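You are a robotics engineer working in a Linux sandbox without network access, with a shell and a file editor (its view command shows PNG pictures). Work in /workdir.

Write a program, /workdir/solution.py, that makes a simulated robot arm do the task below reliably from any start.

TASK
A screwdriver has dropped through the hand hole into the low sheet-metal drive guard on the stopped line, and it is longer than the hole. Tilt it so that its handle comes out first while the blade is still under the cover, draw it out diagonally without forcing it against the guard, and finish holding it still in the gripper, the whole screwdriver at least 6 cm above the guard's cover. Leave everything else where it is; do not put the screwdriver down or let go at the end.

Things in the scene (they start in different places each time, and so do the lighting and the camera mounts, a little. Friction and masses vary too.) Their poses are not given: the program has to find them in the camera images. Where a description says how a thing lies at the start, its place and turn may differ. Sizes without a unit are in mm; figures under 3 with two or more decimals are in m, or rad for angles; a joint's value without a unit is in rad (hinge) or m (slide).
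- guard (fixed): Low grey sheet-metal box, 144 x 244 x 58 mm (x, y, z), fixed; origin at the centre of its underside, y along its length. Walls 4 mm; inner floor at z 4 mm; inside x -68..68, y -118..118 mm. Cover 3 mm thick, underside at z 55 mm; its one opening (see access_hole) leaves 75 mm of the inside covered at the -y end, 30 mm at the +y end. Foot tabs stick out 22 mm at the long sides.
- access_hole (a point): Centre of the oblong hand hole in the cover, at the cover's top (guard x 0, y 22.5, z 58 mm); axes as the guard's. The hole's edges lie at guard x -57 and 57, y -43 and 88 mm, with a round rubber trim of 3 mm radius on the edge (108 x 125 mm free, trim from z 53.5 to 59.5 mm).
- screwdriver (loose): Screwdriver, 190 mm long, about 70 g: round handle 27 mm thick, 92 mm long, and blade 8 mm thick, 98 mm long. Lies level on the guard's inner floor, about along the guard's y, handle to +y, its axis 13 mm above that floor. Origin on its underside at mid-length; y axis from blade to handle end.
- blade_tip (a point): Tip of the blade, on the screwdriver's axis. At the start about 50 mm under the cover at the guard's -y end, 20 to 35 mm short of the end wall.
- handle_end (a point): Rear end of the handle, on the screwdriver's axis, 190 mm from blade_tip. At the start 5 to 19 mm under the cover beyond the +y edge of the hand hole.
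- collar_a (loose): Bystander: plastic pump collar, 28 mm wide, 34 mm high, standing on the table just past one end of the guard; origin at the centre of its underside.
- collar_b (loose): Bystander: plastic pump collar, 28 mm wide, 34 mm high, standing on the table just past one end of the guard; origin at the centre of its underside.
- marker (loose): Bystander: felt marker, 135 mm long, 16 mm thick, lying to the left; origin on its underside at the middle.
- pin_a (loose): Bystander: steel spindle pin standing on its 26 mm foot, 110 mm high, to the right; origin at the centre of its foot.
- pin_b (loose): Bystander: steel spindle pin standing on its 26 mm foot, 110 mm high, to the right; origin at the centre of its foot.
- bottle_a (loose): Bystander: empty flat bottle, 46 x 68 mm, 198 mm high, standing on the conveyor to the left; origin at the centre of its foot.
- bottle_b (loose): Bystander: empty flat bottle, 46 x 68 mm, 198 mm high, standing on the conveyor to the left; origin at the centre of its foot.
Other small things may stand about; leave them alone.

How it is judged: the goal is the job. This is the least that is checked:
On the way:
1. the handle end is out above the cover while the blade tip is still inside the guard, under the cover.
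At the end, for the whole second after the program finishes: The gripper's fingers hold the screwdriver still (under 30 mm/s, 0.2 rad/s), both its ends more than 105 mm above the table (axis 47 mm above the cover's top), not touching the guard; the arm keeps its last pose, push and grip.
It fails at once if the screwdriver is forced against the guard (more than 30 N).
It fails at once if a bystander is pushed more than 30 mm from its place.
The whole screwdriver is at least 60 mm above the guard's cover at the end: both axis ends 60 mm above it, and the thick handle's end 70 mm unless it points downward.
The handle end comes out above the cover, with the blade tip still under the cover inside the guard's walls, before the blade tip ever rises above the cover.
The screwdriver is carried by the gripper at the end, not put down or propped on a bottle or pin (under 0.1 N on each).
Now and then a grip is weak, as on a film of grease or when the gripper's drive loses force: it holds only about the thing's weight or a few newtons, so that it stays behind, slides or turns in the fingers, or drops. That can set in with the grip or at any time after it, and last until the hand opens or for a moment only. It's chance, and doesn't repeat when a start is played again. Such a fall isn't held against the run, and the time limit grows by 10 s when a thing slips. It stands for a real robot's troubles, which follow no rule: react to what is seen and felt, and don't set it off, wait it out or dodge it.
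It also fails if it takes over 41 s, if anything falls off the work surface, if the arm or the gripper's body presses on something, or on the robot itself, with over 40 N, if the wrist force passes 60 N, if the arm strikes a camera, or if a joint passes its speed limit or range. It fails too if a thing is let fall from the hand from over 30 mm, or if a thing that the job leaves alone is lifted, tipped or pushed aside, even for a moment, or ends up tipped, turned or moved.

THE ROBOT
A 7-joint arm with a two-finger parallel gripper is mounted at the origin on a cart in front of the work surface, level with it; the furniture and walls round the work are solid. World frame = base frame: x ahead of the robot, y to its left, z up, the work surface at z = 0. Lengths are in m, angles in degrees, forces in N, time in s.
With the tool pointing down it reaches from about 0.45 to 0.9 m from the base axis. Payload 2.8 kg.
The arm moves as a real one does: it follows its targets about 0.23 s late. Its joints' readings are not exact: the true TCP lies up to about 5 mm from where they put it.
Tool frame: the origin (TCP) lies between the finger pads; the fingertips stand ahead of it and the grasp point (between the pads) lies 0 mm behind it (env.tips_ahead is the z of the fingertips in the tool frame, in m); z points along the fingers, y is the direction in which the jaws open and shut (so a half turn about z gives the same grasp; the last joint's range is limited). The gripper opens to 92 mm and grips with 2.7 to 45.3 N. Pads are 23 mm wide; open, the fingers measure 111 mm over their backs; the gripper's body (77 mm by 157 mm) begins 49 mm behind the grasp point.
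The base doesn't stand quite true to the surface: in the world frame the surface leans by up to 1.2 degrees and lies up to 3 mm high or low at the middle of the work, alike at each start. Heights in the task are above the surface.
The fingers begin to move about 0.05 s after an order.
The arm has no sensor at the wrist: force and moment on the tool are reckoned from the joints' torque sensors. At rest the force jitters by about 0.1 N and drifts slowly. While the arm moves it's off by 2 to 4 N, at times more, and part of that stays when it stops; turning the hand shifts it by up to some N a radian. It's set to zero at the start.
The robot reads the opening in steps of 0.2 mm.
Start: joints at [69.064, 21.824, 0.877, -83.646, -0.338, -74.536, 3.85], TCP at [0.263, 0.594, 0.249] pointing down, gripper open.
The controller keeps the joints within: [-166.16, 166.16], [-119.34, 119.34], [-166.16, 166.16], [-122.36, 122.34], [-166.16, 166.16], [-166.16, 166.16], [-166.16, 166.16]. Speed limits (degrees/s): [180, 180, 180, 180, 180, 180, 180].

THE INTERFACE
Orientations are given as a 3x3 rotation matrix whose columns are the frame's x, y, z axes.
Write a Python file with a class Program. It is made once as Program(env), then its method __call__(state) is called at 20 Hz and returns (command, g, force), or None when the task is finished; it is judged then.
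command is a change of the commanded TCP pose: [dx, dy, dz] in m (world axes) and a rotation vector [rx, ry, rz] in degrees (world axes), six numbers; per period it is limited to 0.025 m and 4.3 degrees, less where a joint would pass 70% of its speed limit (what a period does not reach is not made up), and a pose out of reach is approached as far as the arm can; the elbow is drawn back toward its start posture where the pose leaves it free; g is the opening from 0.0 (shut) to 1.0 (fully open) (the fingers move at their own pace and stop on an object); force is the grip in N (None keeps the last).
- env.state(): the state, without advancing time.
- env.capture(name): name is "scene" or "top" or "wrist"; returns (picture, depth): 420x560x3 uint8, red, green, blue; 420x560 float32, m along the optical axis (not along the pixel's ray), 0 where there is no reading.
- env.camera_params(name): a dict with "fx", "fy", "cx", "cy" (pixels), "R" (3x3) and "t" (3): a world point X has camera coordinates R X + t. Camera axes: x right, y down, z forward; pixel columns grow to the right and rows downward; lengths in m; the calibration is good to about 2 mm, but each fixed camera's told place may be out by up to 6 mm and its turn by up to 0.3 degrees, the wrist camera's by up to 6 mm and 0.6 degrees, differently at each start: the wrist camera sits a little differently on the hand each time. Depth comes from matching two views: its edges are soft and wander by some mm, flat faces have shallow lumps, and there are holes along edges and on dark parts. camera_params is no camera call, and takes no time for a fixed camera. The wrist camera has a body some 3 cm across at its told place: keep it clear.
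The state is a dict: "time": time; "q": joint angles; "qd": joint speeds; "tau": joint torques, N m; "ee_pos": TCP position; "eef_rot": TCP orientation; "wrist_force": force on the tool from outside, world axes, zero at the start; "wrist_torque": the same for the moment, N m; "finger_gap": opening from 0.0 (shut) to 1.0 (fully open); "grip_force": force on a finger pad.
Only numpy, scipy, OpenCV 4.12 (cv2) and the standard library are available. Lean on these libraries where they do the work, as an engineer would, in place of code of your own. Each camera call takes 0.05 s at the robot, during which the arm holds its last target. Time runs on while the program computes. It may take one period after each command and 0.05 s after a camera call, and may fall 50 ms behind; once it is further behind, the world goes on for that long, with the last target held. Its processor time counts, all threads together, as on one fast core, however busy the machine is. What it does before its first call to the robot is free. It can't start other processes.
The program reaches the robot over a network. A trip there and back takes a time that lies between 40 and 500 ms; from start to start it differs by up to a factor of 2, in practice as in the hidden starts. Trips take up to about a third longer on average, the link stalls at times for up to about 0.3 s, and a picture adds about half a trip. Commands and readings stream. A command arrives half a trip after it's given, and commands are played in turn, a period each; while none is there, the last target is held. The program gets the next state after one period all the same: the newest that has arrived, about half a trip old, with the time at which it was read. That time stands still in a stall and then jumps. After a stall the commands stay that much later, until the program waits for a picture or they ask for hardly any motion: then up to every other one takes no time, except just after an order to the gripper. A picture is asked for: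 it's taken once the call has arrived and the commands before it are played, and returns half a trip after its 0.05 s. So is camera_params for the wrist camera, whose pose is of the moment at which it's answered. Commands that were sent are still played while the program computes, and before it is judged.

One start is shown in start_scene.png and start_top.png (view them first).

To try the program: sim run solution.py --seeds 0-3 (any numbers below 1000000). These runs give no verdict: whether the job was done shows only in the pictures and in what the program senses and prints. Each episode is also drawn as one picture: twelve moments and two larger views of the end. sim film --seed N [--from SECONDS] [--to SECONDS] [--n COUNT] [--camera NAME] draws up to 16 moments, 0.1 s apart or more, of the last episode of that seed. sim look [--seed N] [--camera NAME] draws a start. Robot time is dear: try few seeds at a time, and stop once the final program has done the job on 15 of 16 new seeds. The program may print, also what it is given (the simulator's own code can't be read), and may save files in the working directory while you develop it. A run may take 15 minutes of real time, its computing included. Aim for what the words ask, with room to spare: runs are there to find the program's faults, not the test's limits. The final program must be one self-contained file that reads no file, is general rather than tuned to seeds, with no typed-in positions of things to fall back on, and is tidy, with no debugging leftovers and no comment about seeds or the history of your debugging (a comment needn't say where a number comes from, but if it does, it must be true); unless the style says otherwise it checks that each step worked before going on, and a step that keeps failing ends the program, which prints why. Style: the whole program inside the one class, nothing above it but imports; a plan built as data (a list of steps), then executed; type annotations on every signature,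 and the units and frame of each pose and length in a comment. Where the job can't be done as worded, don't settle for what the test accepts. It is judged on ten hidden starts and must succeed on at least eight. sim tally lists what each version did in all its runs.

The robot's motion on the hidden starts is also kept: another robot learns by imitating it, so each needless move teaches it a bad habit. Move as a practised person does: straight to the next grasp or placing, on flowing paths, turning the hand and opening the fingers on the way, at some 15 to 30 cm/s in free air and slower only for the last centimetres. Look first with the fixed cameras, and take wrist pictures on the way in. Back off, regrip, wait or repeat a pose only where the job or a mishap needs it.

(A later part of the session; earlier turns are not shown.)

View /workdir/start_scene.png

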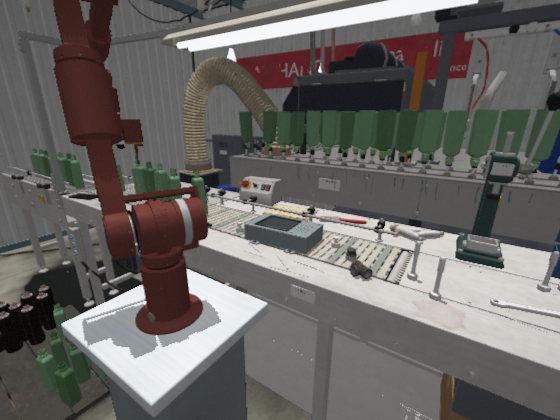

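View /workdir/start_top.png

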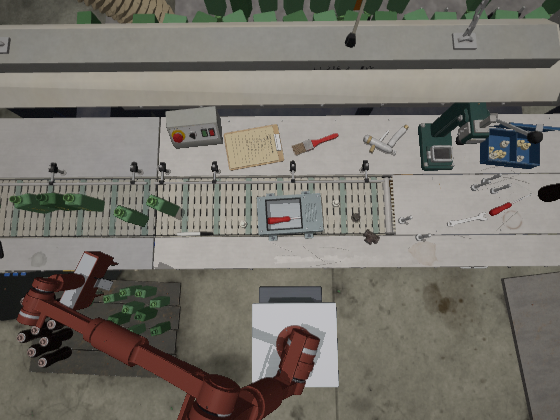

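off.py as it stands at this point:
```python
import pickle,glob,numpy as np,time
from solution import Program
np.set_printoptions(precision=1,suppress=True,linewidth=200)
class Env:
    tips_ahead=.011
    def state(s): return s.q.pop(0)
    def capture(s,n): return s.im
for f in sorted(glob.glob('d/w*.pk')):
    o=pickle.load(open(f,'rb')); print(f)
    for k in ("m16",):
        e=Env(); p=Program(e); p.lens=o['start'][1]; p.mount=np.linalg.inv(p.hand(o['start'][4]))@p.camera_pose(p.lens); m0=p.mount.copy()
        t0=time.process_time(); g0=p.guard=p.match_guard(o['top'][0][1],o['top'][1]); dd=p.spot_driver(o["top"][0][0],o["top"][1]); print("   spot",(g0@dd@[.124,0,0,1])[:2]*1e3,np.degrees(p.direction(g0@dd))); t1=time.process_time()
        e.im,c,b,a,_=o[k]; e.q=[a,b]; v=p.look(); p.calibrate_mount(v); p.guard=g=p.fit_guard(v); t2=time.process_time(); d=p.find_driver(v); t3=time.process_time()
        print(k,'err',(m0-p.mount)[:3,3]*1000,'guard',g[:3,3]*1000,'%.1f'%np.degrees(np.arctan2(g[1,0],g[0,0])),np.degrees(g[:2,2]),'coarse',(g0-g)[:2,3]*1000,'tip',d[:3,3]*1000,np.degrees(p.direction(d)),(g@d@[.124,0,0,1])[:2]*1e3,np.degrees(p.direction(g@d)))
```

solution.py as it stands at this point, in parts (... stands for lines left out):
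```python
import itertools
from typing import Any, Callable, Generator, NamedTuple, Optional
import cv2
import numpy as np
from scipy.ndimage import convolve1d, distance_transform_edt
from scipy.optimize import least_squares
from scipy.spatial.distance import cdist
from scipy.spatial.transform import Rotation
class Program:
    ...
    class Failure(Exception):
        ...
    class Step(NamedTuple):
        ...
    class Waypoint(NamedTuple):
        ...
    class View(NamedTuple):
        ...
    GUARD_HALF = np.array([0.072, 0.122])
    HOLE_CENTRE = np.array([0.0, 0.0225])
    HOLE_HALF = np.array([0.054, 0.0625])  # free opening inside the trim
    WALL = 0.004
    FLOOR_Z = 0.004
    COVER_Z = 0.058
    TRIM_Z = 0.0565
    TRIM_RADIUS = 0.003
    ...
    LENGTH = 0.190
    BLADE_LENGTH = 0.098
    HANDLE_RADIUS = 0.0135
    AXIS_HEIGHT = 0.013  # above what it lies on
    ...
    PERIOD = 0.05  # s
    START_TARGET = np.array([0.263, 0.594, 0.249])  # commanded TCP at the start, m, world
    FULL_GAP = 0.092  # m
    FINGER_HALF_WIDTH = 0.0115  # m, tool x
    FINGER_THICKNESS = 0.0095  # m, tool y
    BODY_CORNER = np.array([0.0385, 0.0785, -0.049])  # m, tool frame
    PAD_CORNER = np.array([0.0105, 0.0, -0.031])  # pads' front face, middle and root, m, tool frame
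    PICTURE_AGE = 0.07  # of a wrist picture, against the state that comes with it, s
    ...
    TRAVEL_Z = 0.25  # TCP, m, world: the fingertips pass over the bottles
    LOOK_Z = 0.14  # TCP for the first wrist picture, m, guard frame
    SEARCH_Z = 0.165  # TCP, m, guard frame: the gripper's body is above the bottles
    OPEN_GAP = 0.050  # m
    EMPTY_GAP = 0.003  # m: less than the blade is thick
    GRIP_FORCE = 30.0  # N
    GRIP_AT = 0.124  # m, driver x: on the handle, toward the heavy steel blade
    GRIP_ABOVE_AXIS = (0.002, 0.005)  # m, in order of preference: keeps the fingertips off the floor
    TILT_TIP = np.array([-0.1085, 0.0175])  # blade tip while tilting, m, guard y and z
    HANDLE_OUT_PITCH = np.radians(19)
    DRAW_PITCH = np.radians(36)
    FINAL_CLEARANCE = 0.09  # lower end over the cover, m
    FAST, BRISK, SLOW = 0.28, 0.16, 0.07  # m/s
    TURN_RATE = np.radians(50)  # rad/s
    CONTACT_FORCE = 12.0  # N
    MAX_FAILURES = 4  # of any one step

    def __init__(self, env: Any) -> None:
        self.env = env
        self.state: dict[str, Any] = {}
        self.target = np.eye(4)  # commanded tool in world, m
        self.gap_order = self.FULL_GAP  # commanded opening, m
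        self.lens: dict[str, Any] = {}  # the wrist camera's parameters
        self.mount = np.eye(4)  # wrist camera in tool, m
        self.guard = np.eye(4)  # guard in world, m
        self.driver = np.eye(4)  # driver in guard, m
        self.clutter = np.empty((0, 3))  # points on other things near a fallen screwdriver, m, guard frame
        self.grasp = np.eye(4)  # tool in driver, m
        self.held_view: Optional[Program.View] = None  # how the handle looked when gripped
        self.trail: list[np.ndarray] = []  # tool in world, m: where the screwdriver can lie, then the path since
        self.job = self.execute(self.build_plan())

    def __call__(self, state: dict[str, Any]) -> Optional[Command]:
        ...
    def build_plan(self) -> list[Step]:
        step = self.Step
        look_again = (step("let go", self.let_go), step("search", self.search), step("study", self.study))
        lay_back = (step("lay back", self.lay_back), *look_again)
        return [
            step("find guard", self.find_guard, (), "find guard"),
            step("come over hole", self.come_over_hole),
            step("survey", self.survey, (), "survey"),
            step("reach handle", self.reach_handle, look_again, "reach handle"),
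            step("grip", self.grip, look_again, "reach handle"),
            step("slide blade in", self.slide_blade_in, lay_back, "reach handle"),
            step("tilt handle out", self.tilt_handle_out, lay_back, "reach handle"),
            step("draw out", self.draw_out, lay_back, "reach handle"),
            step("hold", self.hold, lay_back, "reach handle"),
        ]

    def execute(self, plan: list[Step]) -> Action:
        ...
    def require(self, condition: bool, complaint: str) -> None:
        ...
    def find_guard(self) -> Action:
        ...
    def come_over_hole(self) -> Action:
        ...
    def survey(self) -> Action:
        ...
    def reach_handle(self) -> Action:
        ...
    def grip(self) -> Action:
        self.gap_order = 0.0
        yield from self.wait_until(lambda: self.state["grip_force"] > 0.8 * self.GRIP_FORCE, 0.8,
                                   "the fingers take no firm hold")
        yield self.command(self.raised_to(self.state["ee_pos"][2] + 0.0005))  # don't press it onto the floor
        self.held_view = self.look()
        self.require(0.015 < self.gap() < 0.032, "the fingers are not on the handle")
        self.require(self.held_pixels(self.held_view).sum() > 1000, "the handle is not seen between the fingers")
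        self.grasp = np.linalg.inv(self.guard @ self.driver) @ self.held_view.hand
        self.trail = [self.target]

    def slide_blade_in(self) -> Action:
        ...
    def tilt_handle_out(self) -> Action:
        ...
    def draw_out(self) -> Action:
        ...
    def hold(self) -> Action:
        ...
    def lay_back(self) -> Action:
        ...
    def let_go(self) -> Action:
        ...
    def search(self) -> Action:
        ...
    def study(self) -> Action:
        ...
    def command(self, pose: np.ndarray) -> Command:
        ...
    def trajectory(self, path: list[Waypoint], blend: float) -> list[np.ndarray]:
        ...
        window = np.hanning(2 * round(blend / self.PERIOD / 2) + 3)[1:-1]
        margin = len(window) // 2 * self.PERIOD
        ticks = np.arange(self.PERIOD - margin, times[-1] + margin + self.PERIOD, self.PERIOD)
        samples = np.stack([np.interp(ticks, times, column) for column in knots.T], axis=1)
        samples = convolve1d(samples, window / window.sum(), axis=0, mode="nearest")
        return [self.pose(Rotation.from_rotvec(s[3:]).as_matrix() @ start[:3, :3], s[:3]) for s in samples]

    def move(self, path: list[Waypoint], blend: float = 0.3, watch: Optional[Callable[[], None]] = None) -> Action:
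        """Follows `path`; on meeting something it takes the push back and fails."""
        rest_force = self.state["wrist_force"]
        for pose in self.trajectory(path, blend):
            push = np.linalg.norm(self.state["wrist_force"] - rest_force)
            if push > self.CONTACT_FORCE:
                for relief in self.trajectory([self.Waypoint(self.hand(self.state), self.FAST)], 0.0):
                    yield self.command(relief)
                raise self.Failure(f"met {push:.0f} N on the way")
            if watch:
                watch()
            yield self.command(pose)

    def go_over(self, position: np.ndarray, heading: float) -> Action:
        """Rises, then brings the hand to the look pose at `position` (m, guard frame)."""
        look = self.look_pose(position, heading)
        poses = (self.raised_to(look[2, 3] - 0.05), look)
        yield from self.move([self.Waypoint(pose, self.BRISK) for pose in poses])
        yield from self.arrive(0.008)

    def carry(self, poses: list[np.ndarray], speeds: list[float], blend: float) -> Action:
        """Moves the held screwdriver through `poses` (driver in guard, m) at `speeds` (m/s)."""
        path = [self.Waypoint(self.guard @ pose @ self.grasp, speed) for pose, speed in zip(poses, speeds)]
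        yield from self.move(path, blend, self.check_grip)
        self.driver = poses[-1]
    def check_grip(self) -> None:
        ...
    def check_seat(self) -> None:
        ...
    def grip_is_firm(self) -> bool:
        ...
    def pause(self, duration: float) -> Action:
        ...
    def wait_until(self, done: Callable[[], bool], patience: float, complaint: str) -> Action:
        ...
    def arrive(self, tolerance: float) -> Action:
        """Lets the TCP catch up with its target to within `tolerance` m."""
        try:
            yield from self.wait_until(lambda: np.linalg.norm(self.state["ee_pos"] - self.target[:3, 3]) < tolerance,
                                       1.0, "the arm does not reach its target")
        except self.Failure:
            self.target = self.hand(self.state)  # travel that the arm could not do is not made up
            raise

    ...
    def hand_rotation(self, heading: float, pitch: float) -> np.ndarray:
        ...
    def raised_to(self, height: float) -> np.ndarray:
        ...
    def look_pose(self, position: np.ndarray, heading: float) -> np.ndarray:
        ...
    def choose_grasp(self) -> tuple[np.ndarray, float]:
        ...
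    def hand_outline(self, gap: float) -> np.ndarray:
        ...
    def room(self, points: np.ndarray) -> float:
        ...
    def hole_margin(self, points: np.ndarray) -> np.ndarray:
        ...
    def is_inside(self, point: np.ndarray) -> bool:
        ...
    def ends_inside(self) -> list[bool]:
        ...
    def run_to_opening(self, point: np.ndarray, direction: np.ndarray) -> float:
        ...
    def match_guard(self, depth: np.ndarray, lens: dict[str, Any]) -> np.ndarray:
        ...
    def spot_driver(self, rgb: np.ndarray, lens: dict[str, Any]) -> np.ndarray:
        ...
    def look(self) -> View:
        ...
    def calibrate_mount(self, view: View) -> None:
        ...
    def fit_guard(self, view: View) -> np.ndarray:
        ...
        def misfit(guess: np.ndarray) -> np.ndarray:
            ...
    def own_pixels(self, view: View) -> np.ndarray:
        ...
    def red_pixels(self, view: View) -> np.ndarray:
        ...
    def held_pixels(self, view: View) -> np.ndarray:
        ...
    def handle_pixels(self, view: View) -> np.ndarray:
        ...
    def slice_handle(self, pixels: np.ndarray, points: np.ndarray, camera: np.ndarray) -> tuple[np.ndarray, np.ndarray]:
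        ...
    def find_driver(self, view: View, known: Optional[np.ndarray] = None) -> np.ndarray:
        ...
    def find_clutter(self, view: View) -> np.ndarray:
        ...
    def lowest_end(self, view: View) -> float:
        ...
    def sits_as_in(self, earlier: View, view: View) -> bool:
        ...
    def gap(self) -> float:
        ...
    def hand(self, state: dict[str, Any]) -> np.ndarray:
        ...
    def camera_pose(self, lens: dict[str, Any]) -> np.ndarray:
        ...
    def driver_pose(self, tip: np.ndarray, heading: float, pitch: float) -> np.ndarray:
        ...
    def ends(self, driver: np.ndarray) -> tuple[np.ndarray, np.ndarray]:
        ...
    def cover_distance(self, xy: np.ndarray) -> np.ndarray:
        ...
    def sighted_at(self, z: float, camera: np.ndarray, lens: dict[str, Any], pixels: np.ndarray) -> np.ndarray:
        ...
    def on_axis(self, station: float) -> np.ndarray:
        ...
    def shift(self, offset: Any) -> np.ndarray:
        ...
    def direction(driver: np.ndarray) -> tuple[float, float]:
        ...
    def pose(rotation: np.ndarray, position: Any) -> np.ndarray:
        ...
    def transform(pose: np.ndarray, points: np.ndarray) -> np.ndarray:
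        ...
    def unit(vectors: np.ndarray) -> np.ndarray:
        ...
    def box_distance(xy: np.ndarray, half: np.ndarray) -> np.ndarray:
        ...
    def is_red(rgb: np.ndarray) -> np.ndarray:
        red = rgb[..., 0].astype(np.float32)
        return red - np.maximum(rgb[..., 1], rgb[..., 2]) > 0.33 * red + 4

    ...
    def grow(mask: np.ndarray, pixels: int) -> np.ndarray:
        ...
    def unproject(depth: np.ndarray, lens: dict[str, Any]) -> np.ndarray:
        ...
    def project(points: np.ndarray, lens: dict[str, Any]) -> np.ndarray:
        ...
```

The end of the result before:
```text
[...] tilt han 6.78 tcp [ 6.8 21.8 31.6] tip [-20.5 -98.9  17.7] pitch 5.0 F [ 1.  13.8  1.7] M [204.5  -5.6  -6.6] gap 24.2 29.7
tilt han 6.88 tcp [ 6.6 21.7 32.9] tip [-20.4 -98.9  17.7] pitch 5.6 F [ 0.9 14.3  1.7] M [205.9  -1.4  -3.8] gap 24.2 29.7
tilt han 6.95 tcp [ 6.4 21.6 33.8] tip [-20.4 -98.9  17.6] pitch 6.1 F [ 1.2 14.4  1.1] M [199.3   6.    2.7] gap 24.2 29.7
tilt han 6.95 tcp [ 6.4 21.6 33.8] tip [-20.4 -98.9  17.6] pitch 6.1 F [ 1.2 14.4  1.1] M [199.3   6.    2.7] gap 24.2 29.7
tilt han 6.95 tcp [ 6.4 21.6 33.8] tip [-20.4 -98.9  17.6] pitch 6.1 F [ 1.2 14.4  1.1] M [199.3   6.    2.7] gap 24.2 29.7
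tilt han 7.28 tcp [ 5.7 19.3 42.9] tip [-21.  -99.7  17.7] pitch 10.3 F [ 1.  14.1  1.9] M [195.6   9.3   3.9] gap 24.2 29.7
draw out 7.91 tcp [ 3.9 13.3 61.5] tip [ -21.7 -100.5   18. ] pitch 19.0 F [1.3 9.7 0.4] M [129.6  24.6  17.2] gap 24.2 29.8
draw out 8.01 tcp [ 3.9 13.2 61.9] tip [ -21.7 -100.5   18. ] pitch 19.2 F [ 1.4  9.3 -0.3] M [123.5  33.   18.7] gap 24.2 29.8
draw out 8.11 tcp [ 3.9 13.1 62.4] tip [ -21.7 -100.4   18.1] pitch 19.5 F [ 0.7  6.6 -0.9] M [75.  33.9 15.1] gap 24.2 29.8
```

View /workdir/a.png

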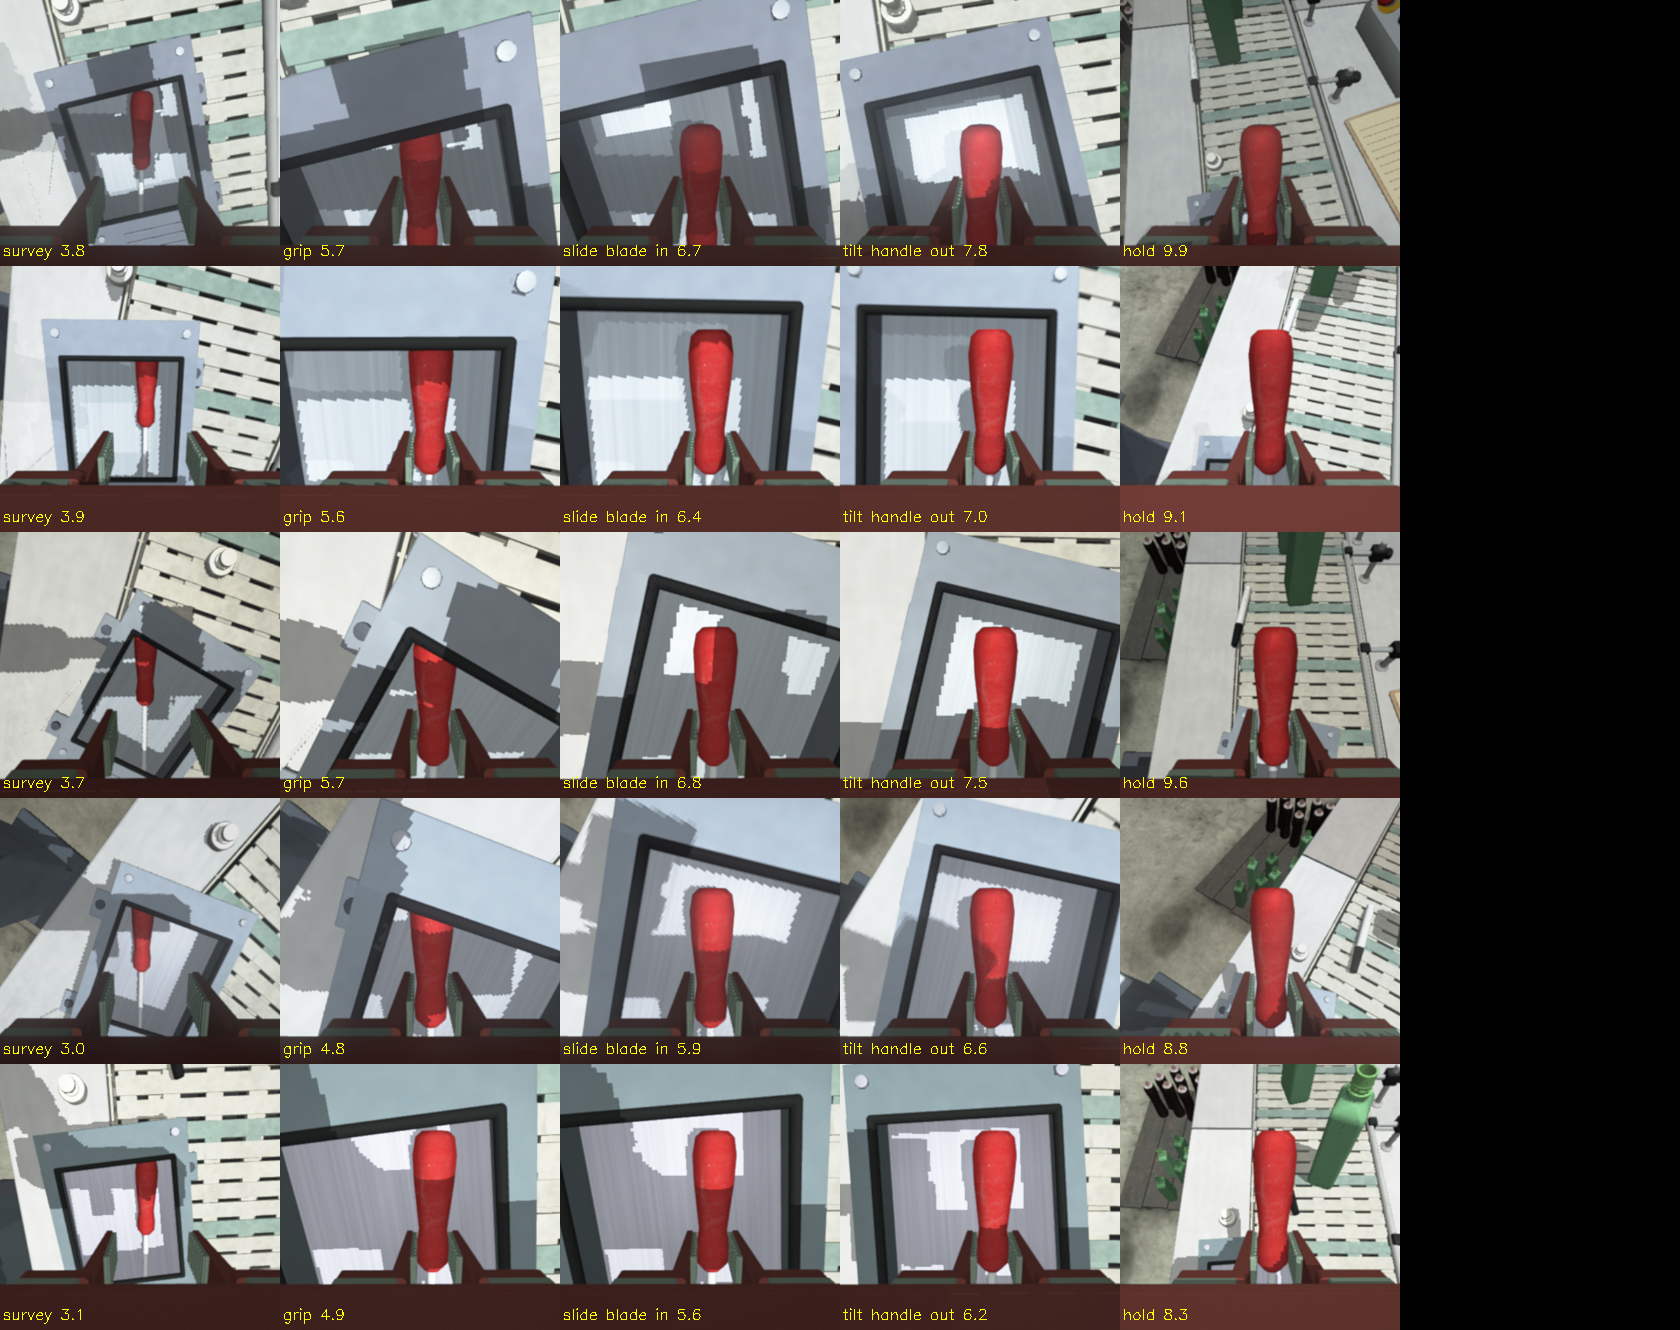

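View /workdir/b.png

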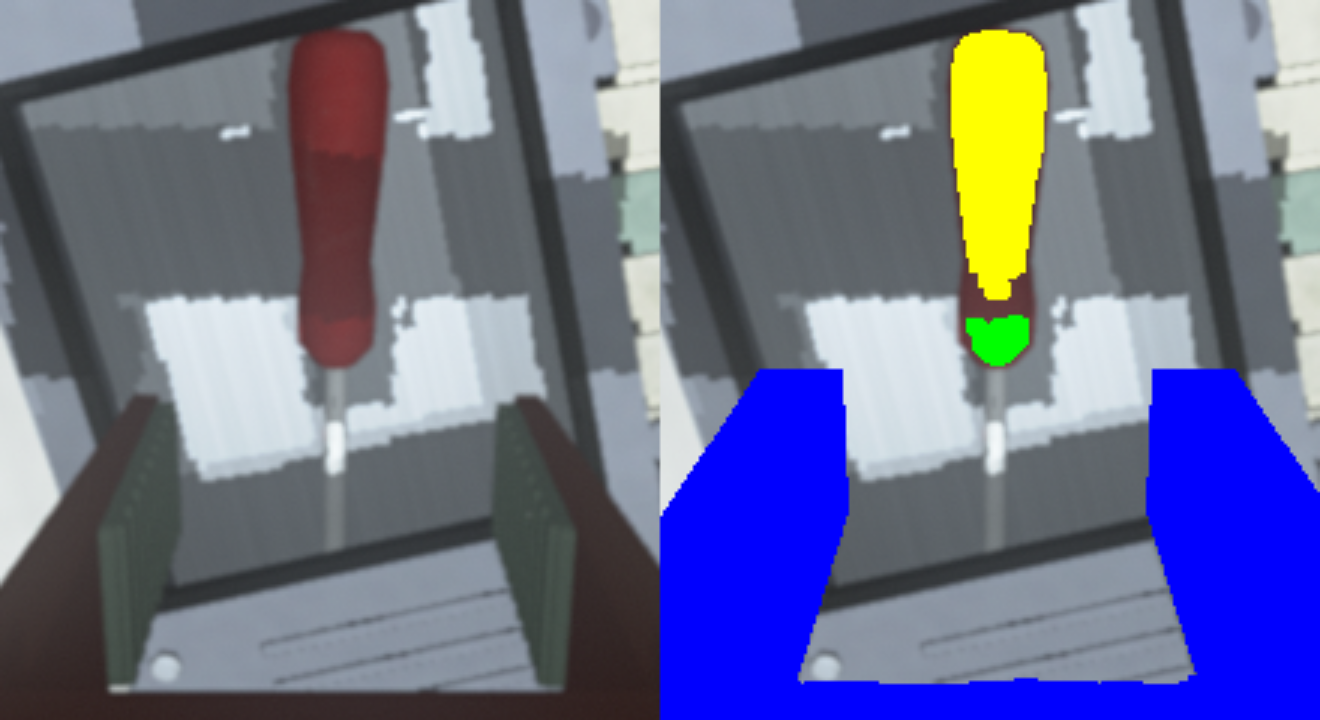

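```bash
cd /workdir; cat > e7.py <<'E'
exec(open('ed.py').read())
rp('''        red = rgb[..., 0].astype(np.float32)
        return red - np.maximum(rgb[..., 1], rgb[..., 2]) > 0.33 * red + 4
''','''        """Judged by differences between the channels, which glare on the lens leaves alone."""
        red, green, blue = np.moveaxis(rgb.astype(np.float32), -1, 0)
        return red - np.maximum(green, blue) - np.abs(green - blue) > 8 + 0.06 * red
''')
rp("        self.lens: dict","        self.free_force = np.zeros(3)  # wrist force when the open hand last touched nothing, N, world\n        self.lens: dict")
fn('move','''
    def move(self, path: list[Waypoint], blend: float = 0.3, watch: Optional[Callable[[], None]] = None) -> Action:
        """Follows `path`, its corners rounded over `blend` s, calling `watch` each period."""
        if self.gap_order > 0:
            self.free_force = self.state["wrist_force"]
        for pose in self.trajectory(path, blend):
            yield from self.check_contact(self.CONTACT_FORCE)
            if watch:
                watch()
            yield self.command(pose)

    def check_contact(self, limit: float) -> Action:
        """If the hand or its load meets more than `limit` N, takes the push back and fails."""
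        push = np.linalg.norm(self.state["wrist_force"] - self.free_force)
        if push > limit:
            for pose in self.trajectory([self.Waypoint(self.hand(self.state), self.FAST)], 0.0):
                yield self.command(pose)
            yield from self.pause(0.4)
            raise self.Failure(f"met {push:.0f} N on the way")
''')
rp('''        except self.Failure:
            self.target = self.hand''','''        except self.Failure:
            yield from self.check_contact(self.CONTACT_FORCE / 2)
            self.target = self.hand''')
rp("        self.gap_order = 0.0\n",'        self.gap_order, self.free_force = 0.0, self.state["wrist_force"]\n')
rp("    CONTACT_FORCE = 12.0","    CONTACT_FORCE = 11.0")
open('solution.py','w').write(s)
E
python3 e7.py; python3 - <<'E'
import pickle,numpy as np,glob,cv2
from solution import Program
np.set_printoptions(precision=1,suppress=True,linewidth=200)
class Env: tips_ahead=.011
T=[]
for f in sorted(glob.glob('d/r_*')):
    o=pickle.load(open(f,'rb')); p=Program(Env()); p.guard=o['guard'];p.mount=o['mount'];p.lens=o['lens']
    V=[p.View(*x[2:]) for x in o['views']]; d=p.find_driver(V[0])
    m=cv2.erode(p.handle_pixels(V[0]).astype(np.uint8),np.ones((5,5)))>0; c=V[0].rgb.astype(float); ch=c[...,0]-c[...,1:].max(-1)-abs(c[...,1]-c[...,2])-.06*c[...,0]
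    bg=~p.grow(p.handle_pixels(V[0])|p.own_pixels(V[0]),4)
    L=o['log']; i=[k for k,l in enumerate(L) if l[0]=='grip'][0]; F=np.array([l[1]['wrist_force'] for l in L])
    j=[k for k,l in enumerate(L) if l[0]=='reach handle'][0]
    print(f,d[:3,3]*1e3,np.degrees(p.direction(d)),'chroma min %.0f bg %.0f'%(ch[m].min(),np.percentile(ch[bg],99.9)),[p.sits_as_in(V[1],v) for v in V[2:]],'push approach %.1f reach %.1f carry %.1f'%tuple(np.linalg.norm(x,axis=1).max() for x in (F[:j]-F[0],F[j:i]-F[j],F[i:]-F[i])))
    for v in (V[0],V[1],V[-1]):
        b=v.rgb[...,::-1].copy(); b[p.red_pixels(v)]=(0,255,255); T.append(cv2.resize(b[:380,100:460],None,fx=.7,fy=.7))
cv2.imwrite('b.png',np.vstack([np.hstack(T[i:i+6]) for i in range(0,24,6)]))
E
python3 off.py
```

View /workdir/b.png

```text
d/r_413_183_26427.pk [   9.7 -102.5   17. ] [83.1  0. ] chroma min 62 bg -2 [True, True, True] push approach 2.4 reach 3.0 carry 4.4
d/r_419_160_26484.pk [ 21.1 -81.6  17. ] [108.9   0. ] chroma min 33 bg -2 [True, True, True] push approach 5.0 reach 1.7 carry 4.6
d/r_436_-5_26503.pk [ 24.3 -92.8  17. ] [89.6  0. ] chroma min 57 bg -3 [True, True, True] push approach 3.4 reach 1.5 carry 6.2
d/r_443_118_26465.pk [ 32.  -86.8  17. ] [110.3   0. ] chroma min 52 bg -3 [True, True, True] push approach 1.8 reach 2.1 carry 3.5
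d/r_455_-108_26386.pk [-39.7 -78.5  17. ] [66.8  0. ] chroma min 20 bg -5 [True, True, True] push approach 2.9 reach 2.5 carry 3.8
d/r_460_77_26446.pk [ 48.3 -69.7  17. ] [119.9   0. ] chroma min 51 bg -2 [True, True, True] push approach 3.7 reach 1.3 carry 5.8
d/r_468_-55_26409.pk [-48.1 -73.2  17. ] [62.  0.] chroma min 63 bg -4 [True, True, True] push approach 2.3 reach 1.6 carry 3.6
d/r_470_32_26525.pk [ -24.2 -101.4   17. ] [76.6  0. ] chroma min 21 bg -4 [True, True, True] push approach 3.1 reach 2.0 carry 13.7
d/w_444_76.pk
   spot [428.9 110.7] [108.8   0. ]
m16 err [-1.5 -3.4  0.1] guard [446.2  70.8   3. ] 20.3 [ 1.1 -0.5] coarse [-2.2  5.2] tip [ -5.7 -91.5  17. ] [89.2  0. ] [431.5  99.7] [109.5   0.9]
d/w_452_4.pk
   spot [473.2  40.4] [69.6  0. ]
m16 err [-2.4  2.5 -0.5] guard [444.    7.2   0.9] -22.4 [ 1.8 -0.9] coarse [ 8.  -3.2] tip [ 11.7 -86.1  17. ] [92.6  0. ] [464.5  39.6] [70.2  0.3]
d/w_476_-35.pk
   spot [466.8  -1.2] [88.9  0. ]
m16 err [ 1.   0.8 -1.2] guard [473.2 -29.7  -0.3] 3.6 [ 1.5 -0.7] coarse [ 2.8 -6.3] tip [-17.2 -90.   17. ] [85.8  0. ] [463.5   3.1] [89.4  0.7]
d/w_476_24.pk
   spot [495.3  57.7] [65.3  0. ]
m16 err [-3.7  1.4  2.1] guard [470.4  22.9   1.2] -19.3 [ 1.  -0.7] coarse [5.6 1.1] tip [ -5.3 -88.   17. ] [85.3  0. ] [486.9  54.7] [66.   0.3]
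```

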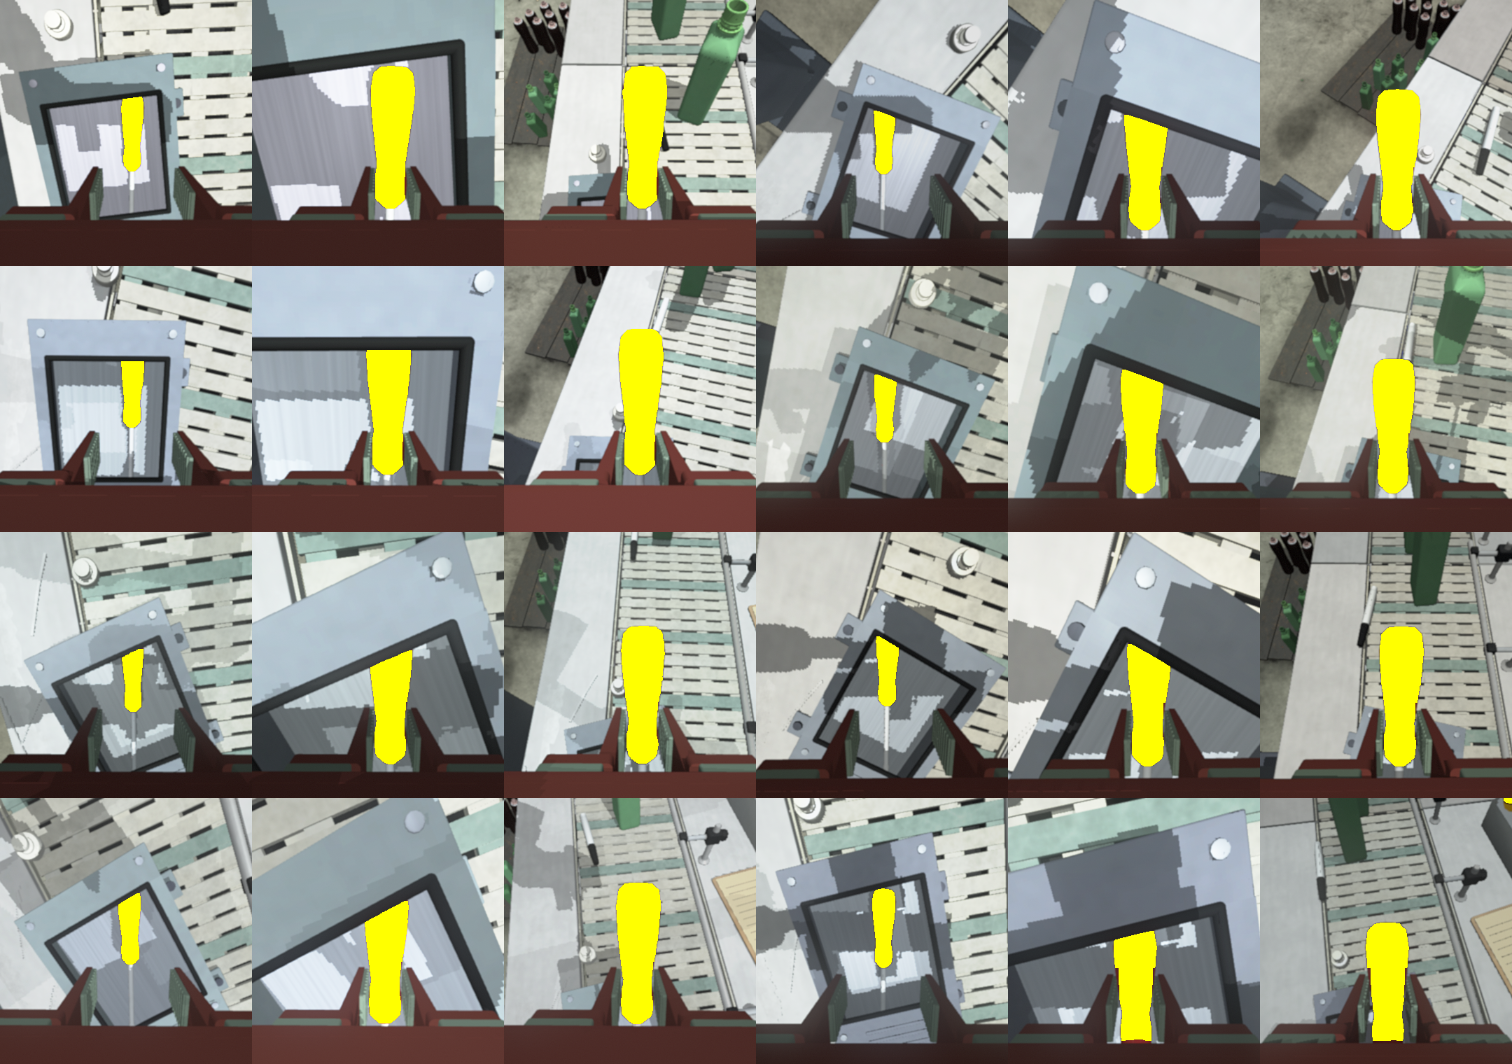

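```bash
cd /workdir; rm d/r_*; cat solution.py tail.py > dev.py; F="find guard|come over|survey|mount|drawn|1 run|printed"; sim run dev.py --seeds 252 | grep -v -E "$F"; cat solution.py tail.py drop.py > dev.py; for s in 4 7; do sim run dev.py --seeds $s; done | grep -v -E "$F"
```

```text
seed 252: ran (10.74 s, 0.07 s of it while the program computed)
  peaks (forces smoothed over 0.04 s; joint_speed as a share of its limit): {'wrist_N': 2.93, 'joint_speed': 0.23}
       tip [ -24.4 -101.1   17. ] [76.3  0. ] tcp in driver [127.6   2.5 124.8]
       grasp [124.   0.   2.] 0.05 room 4.0 end [20.5 83.5 17. ]
      reach handle     end t=5.19 gap 50.0 F 0 q3 -16 q4 -116 err [0.4 0.3 4.7]
      grip             end t=5.69 gap 22.6 F 30 q3 -16 q4 -116 err [ 0.5  0.4 -0.5]
      slide blade in   end t=6.33 gap 22.6 F 30 q3 -15 q4 -117 err [-1.4  1.  -3.7]
      tilt handle out  end t=7.37 gap 22.6 F 30 q3 -11 q4 -117 err [ 0.3  0.6 -0.1]
      draw out         end t=8.97 gap 22.6 F 30 q3 -7 q4 -112 err [  0.3   1.1 -25.2]
      hold             end t=9.42 gap 22.6 F 30 q3 -7 q4 -111 err [-0.   0.  -0.7]
    Holding the screwdriver above the guard.
    minq4 -117.15739018004196 d/r_470_32_26641.pk yaw 3
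seed 4: ran (16.37 s, 0.15 s of it while the program computed)
  peaks (forces smoothed over 0.04 s; joint_speed as a share of its limit): {'wrist_N': 2.32, 'joint_speed': 0.33}
       tip [ -2.  -91.2  17. ] [87.  0.] tcp in driver [128.9   8.3 130.5]
       grasp [124.   0.   2.] 0.05 room 4.0 end [ 8.  98.5 17. ]
      reach handle     end t=5.53 gap 50.0 F 0 q3 -25 q4 -118 err [0.2 0.3 4. ]
      grip             end t=6.06 gap 22.6 F 30 q3 -25 q4 -118 err [ 0.4  0.3 -0.6]
      slide blade in   end t=6.93 gap 22.6 F 30 q3 -24 q4 -119 err [-0.3  0.8 -2.4]
      tilt handle out  end t=7.66 gap 22.6 F 30 q3 -20 q4 -119 err [-0.8 -1.2 -5.7]
       DROP at 0.085 8.1583
      draw out         end t=8.91 gap 1.6 F 0 q3 -16 q4 -117 err [ -1.7  -1.6 -56.7]
    'draw out' failed: the screwdriver has left the fingers
      lay back         end t=8.91 gap 1.6 F 0 q3 -16 q4 -117 err [ -1.7  -1.6 -56.7]
      let go           end t=9.35 gap 49.1 F 0 q3 -17 q4 -114 err [ 0.4  0.4 -2.7]
       tip [ -4.5 -68.7   5.3] [85.1 23. ] tcp in driver [150.6   3.2 113.6]
      search           end t=10.91 gap 50.0 F 0 q3 -15 q4 -114 err [0.9 1.4 3. ]
       tip [ -3.7 -68.3   4.7] [85.3 23.4] tcp in driver [148.8   3.7 112.8]
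      study            end t=11.06 gap 50.0 F 0 q3 -15 q4 -114 err [0.3 0.7 1.6]
       grasp [124.  -0.   2.] 0.05 room 12.8 end [ 10.7 105.6  80. ]
      reach handle     end t=12.57 gap 50.0 F 0 q3 -14 q4 -120 err [-0.1 -0.8  3.1]
      grip             end t=13.10 gap 22.4 F 30 q3 -14 q4 -120 err [ 0.3  0.  -0.6]
      slide blade in   end t=13.10 gap 22.4 F 30 q3 -14 q4 -120 err [ 0.3  0.  -0.6]
      tilt handle out  end t=13.10 gap 22.4 F 30 q3 -14 q4 -120 err [ 0.3  0.  -0.6]
      draw out         end t=14.50 gap 22.4 F 30 q3 -13 q4 -115 err [  0.3   1.1 -27.5]
      hold             end t=14.97 gap 22.4 F 30 q3 -13 q4 -113 err [-0.   0.2 -0.6]
    Holding the screwdriver above the guard.
    minq4 -119.81035253899333 d/r_436_-75_26668.pk yaw -19
seed 7: ran (16.3 s, 0.12 s of it while the program computed)
  peaks (forces smoothed over 0.04 s; joint_speed as a share of its limit): {'wrist_N': 2.42, 'joint_speed': 0.37}
       tip [  1.8 -86.9  17. ] [93.9  0. ] tcp in driver [131.6  -1.2 123.8]
       grasp [124.   0.   2.] 0.05 room 4.0 end [-11.2 102.7  17. ]
      reach handle     end t=4.67 gap 50.0 F 0 q3 -9 q4 -113 err [0.6 0.5 4.5]
      grip             end t=5.16 gap 22.6 F 30 q3 -9 q4 -113 err [ 0.4  0.5 -0.5]
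      slide blade in   end t=6.09 gap 22.6 F 30 q3 -8 q4 -116 err [-0.4  1.4 -2.7]
      tilt handle out  end t=6.78 gap 22.6 F 30 q3 -4 q4 -118 err [-0.1  0.3 -5.3]
       DROP at 0.2 8.025
      draw out         end t=8.38 gap 31.4 F 0 q3 0 q4 -113 err [  0.6   1.  -23.2]
      hold             end t=8.80 gap 0.4 F 0 q3 -0 q4 -112 err [-0.7  0.5 -0.7]
    'hold' failed: the screwdriver has left the fingers
      lay back         end t=8.80 gap 0.4 F 0 q3 -0 q4 -112 err [-0.7  0.5 -0.7]
      let go           end t=9.20 gap 48.6 F 0 q3 -0 q4 -112 err [-0.1  0.4  0.3]
       tip [-3.4 55.  91.7] [ 91.5 -25.7] tcp in driver [-36.2   6.6 129.5]
      search           end t=9.33 gap 50.0 F 0 q3 -0 q4 -112 err [-0.1  0.4  0.5]
       tip [-3.6 54.3 95.6] [ 92.  -27.1] tcp in driver [ 65.2  -0.4 115.5]
       tip [-3.3 55.5 96.6] [ 91.9 -27.6] tcp in driver [ 66.8  -0.6 113.7]
      study            end t=10.90 gap 50.0 F 0 q3 3 q4 -97 err [0.3 0.5 1.1]
       grasp [111.7   0.    4.4] 0.033 room 1.8 end [ -9.  223.8   8.6]
      reach handle     end t=12.50 gap 32.9 F 0 q3 1 q4 -103 err [0.2 0.3 4.1]
      grip             end t=13.38 gap 21.5 F 30 q3 1 q4 -103 err [-0.2  0.2 -0.6]
      slide blade in   end t=13.38 gap 21.5 F 30 q3 1 q4 -103 err [-0.2  0.2 -0.6]
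      tilt handle out  end t=13.38 gap 21.5 F 30 q3 1 q4 -103 err [-0.2  0.2 -0.6]
      draw out         end t=14.48 gap 21.5 F 30 q3 0 q4 -96 err [  0.3   0.8 -22.4]
      hold             end t=14.93 gap 21.5 F 30 q3 -0 q4 -95 err [-0.   0.3 -0.7]
    Holding the screwdriver above the guard.
    minq4 -118.32001442594331 d/r_468_162_26699.pk yaw -13
```

```bash
cd /workdir; sim run solution.py --seeds 300-307 > f1.txt; sim run solution.py --seeds 308-315 > f2.txt; cat f1.txt f2.txt | grep -v -E "drawn|printed" | sed 's/peaks (.*limit)://'
python3 - <<'E'
import re,cv2,numpy as np
F=re.findall(r'seed (\d+) drawn, picture: (\S+)',open('f1.txt').read()+open('f2.txt').read())
I=[]
for s,f in F:
    i=cv2.imread(f); a=cv2.resize(i[675:1125,130:470],(227,300)); b=cv2.resize(i[450+20:450+160,900+80:900+220],(300,300),interpolation=cv2.INTER_CUBIC)
    c=np.hstack([a,b]); cv2.putText(c,s,(5,290),0,.8,(0,255,255),2); I.append(c)
cv2.imwrite('a.png',np.vstack([np.hstack(I[i:i+4]) for i in range(0,16,4)]))
E
```

View /workdir/a.png

```text
seed 300: ran (10.73 s, 0.07 s of it while the program computed)
   {'wrist_N': 4.09, 'joint_speed': 0.25}
    Holding the screwdriver above the guard.
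seed 301: ran (11.15 s, 0.08 s of it while the program computed)
   {'wrist_N': 2.98, 'joint_speed': 0.31}
    Holding the screwdriver above the guard.
seed 302: ran (10.21 s, 0.08 s of it while the program computed)
   {'wrist_N': 3.34, 'joint_speed': 0.31}
    Holding the screwdriver above the guard.
seed 303: ran (10.83 s, 0.08 s of it while the program computed)
   {'wrist_N': 4.17, 'joint_speed': 0.28}
    Holding the screwdriver above the guard.
seed 304: ran (5.43 s, 0.07 s of it while the program computed)
   {'wrist_N': 1.7, 'joint_speed': 0.3}
    'reach handle' failed: there is no room for the fingers beside the handle
    'reach handle' failed: there is no room for the fingers beside the handle
    'reach handle' failed: there is no room for the fingers beside the handle
    'reach handle' failed: there is no room for the fingers beside the handle
    Giving up at 'reach handle'.
seed 305: ran (11.07 s, 0.06 s of it while the program computed)
   {'wrist_N': 5.0, 'joint_speed': 0.27}
    Holding the screwdriver above the guard.
seed 306: ran (10.88 s, 0.08 s of it while the program computed)
   {'wrist_N': 2.59, 'joint_speed': 0.28}
    Holding the screwdriver above the guard.
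seed 307: ran (10.0 s, 0.07 s of it while the program computed)
   {'wrist_N': 3.07, 'joint_speed': 0.33}
    Holding the screwdriver above the guard.
8 run
seed 308: ran (10.83 s, 0.08 s of it while the program computed)
   {'wrist_N': 5.05, 'joint_speed': 0.27}
    Holding the screwdriver above the guard.
seed 309: ran (10.41 s, 0.08 s of it while the program computed)
   {'wrist_N': 4.3, 'joint_speed': 0.28}
    Holding the screwdriver above the guard.
seed 310: ran (10.19 s, 0.08 s of it while the program computed)
   {'wrist_N': 3.62, 'joint_speed': 0.31}
    Holding the screwdriver above the guard.
seed 311: ran (10.27 s, 0.07 s of it while the program computed)
   {'wrist_N': 3.06, 'joint_speed': 0.27}
    Holding the screwdriver above the guard.
seed 312: ran (11.25 s, 0.07 s of it while the program computed)
   {'wrist_N': 4.37, 'joint_speed': 0.24}
    Holding the screwdriver above the guard.
seed 313: ran (10.69 s, 0.07 s of it while the program computed)
   {'wrist_N': 2.87, 'joint_speed': 0.25}
    Holding the screwdriver above the guard.
seed 314: ran (10.27 s, 0.07 s of it while the program computed)
   {'wrist_N': 3.97, 'joint_speed': 0.27}
    Holding the screwdriver above the guard.
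seed 315: ran (10.63 s, 0.07 s of it while the program computed)
   {'wrist_N': 2.35, 'joint_speed': 0.32}
    Holding the screwdriver above the guard.
8 run
```

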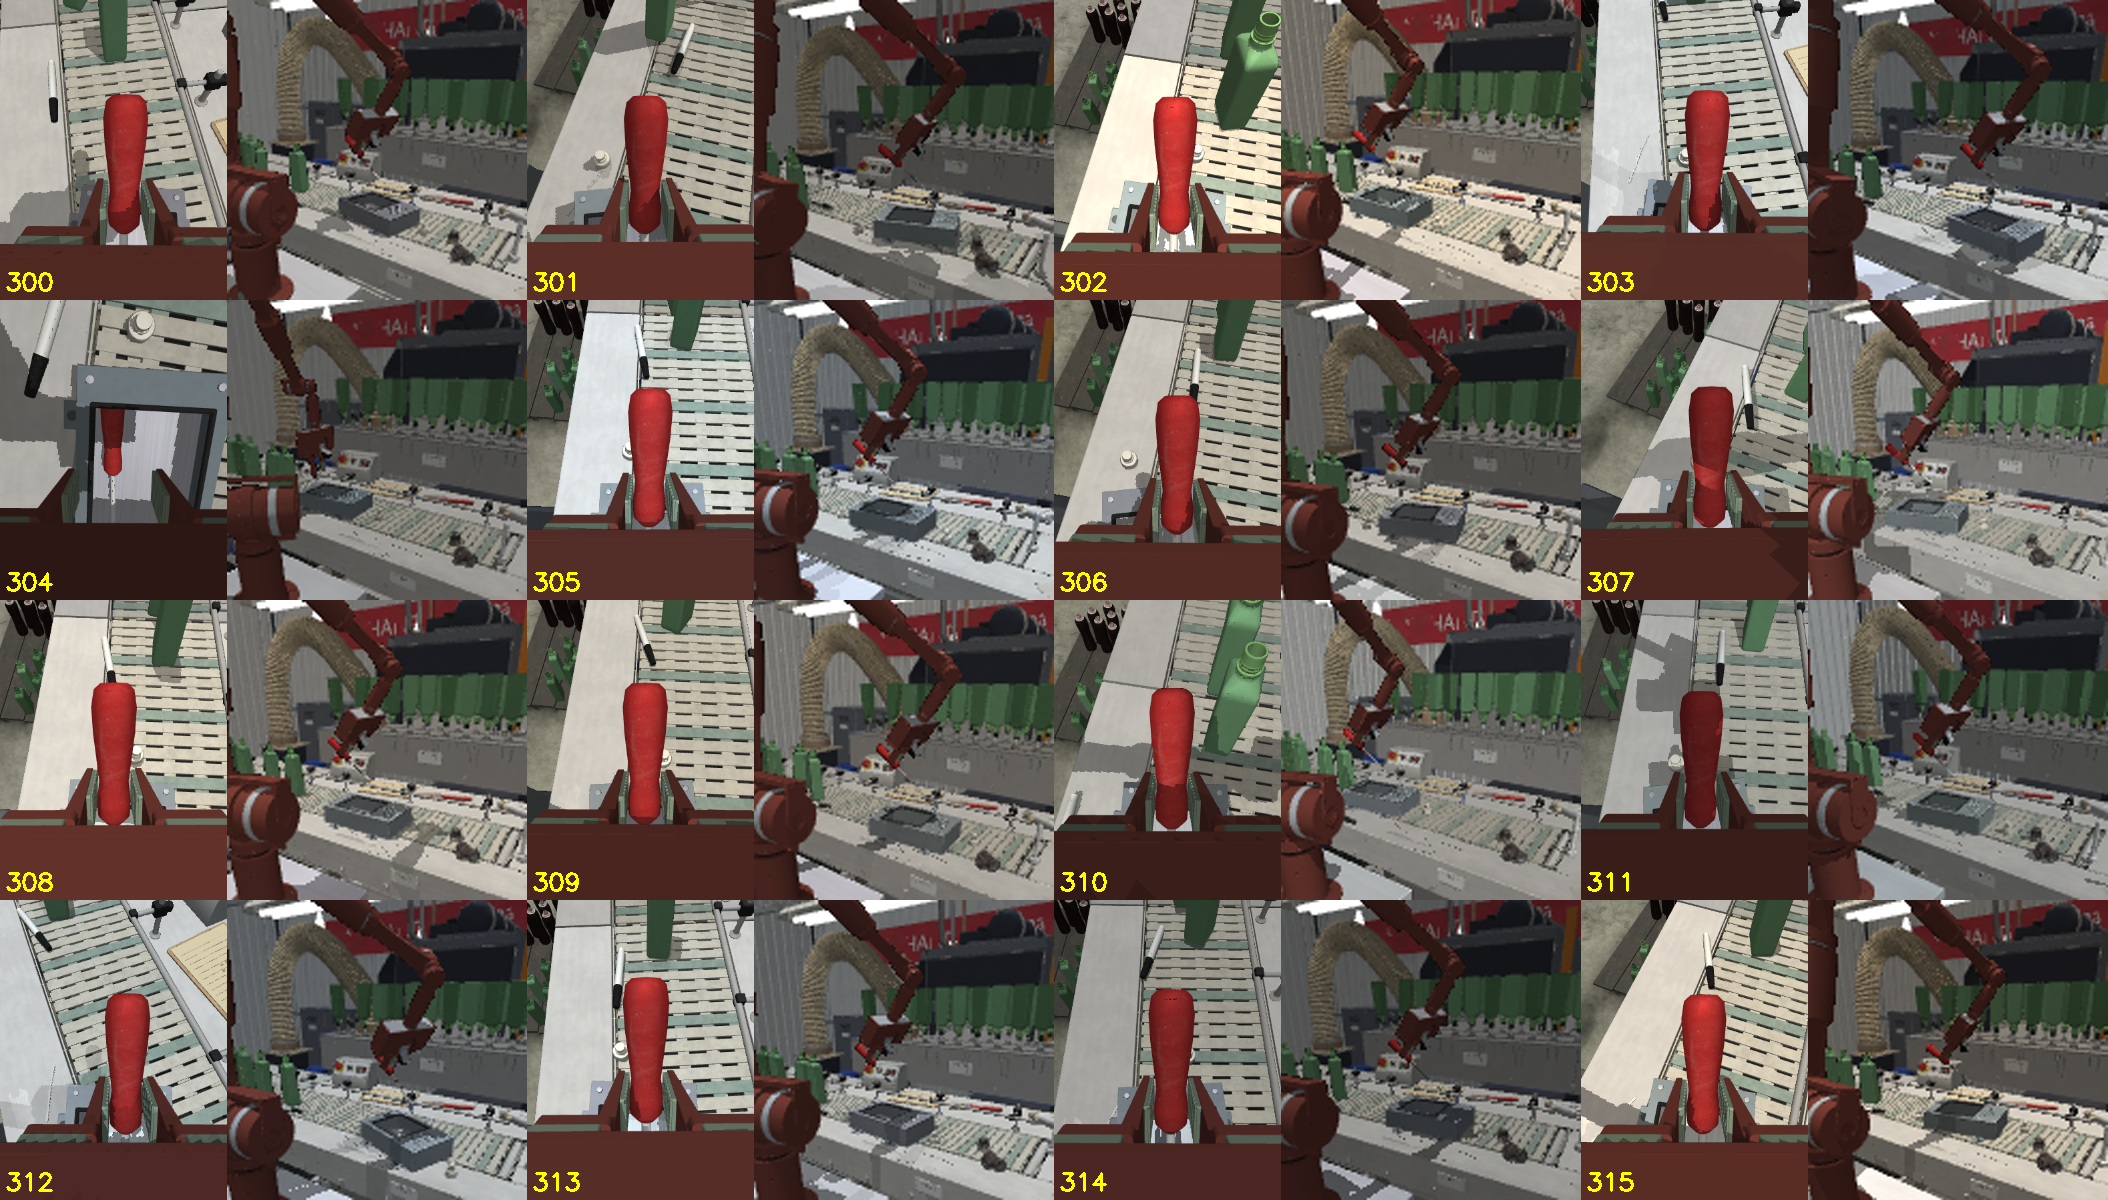

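```bash
cd /workdir; python3 - <<'E'
import ast,re
s=open('solution.py').read(); t=ast.parse(s)
print([type(n).__name__ for n in t.body], max(map(len,s.splitlines())))
for n in ast.walk(t):
    if isinstance(n,ast.FunctionDef):
        if n.returns is None or any(a.annotation is None and a.arg!='self' for a in n.args.args): print('unannotated',n.name)
        if len(re.findall(r'\b'+n.name+r'\b',s))<2 and n.name[:2]!='__': print('unused',n.name)
for c in set(re.findall(r'^    ([A-Z_]+) =',s,re.M)):
    if s.count(c)<2: print('unused',c)
print(re.findall(r'seed|open\(|debug',s))
E
sim tally | tail -25; rm -rf d e?.py ed.py v.py kin.py off*.py probe*.py dev.py drop.py tail.py lg.py views.py a.png b.png o.txt f?.txt looks.txt __pycache__; ls
```

```text
['Import', 'ImportFrom', 'Import', 'Import', 'ImportFrom', 'ImportFrom', 'ImportFrom', 'ImportFrom', 'ClassDef'] 120
[]
versions 1-2: 8 runs
version 3, probe3.py: 1 runs, on seeds 0; peak wrist force 1 N, highest fall 0 mm, largest shift of a thing to be left alone 0 mm
version 4, dev.py: 4 runs, on seeds 0-3; peak wrist force 8 N, highest fall 0 mm, largest shift of a thing to be left alone 0 mm
version 5, dev.py: 10 runs, on seeds 4-13; peak wrist force 8 N, highest fall 0 mm, largest shift of a thing to be left alone 0 mm
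version 6, dev.py: 6 runs, on seeds 4-9; peak wrist force 12 N, highest fall 96 mm, largest shift of a thing to be left alone 43 mm
version 7, dev.py: 6 runs, on seeds 7,9-13; peak wrist force 5 N, highest fall 95 mm, largest shift of a thing to be left alone 60 mm
version 8, dev.py: 3 runs, on seeds 9-10,13; peak wrist force 3 N, highest fall 95 mm, largest shift of a thing to be left alone 0 mm
version 9, solution.py: 16 runs, on seeds 100-115; peak wrist force 4 N, highest fall 0 mm, largest shift of a thing to be left alone 0 mm
version 10, dev.py: 1 runs, on seeds 103; peak wrist force 4 N, highest fall 0 mm, largest shift of a thing to be left alone 0 mm
version 11, dev.py: 8 runs, on seeds 103,211,216,225,233,243,248,252; peak wrist force 13 N, highest fall 0 mm, largest shift of a thing to be left alone 0 mm
version 12, dev.py: 1 runs, on seeds 252; peak wrist force 3 N, highest fall 0 mm, largest shift of a thing to be left alone 0 mm
version 13, dev.py: 2 runs, on seeds 4,7; peak wrist force 2 N, highest fall 77 mm, largest shift of a thing to be left alone 0 mm
version 14, solution.py as it stands: 16 runs, on seeds 300-315; peak wrist force 5 N, highest fall 0 mm, largest shift of a thing to be left alone 0 mm
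pics
solution.py
start_scene.png
start_top.png
```

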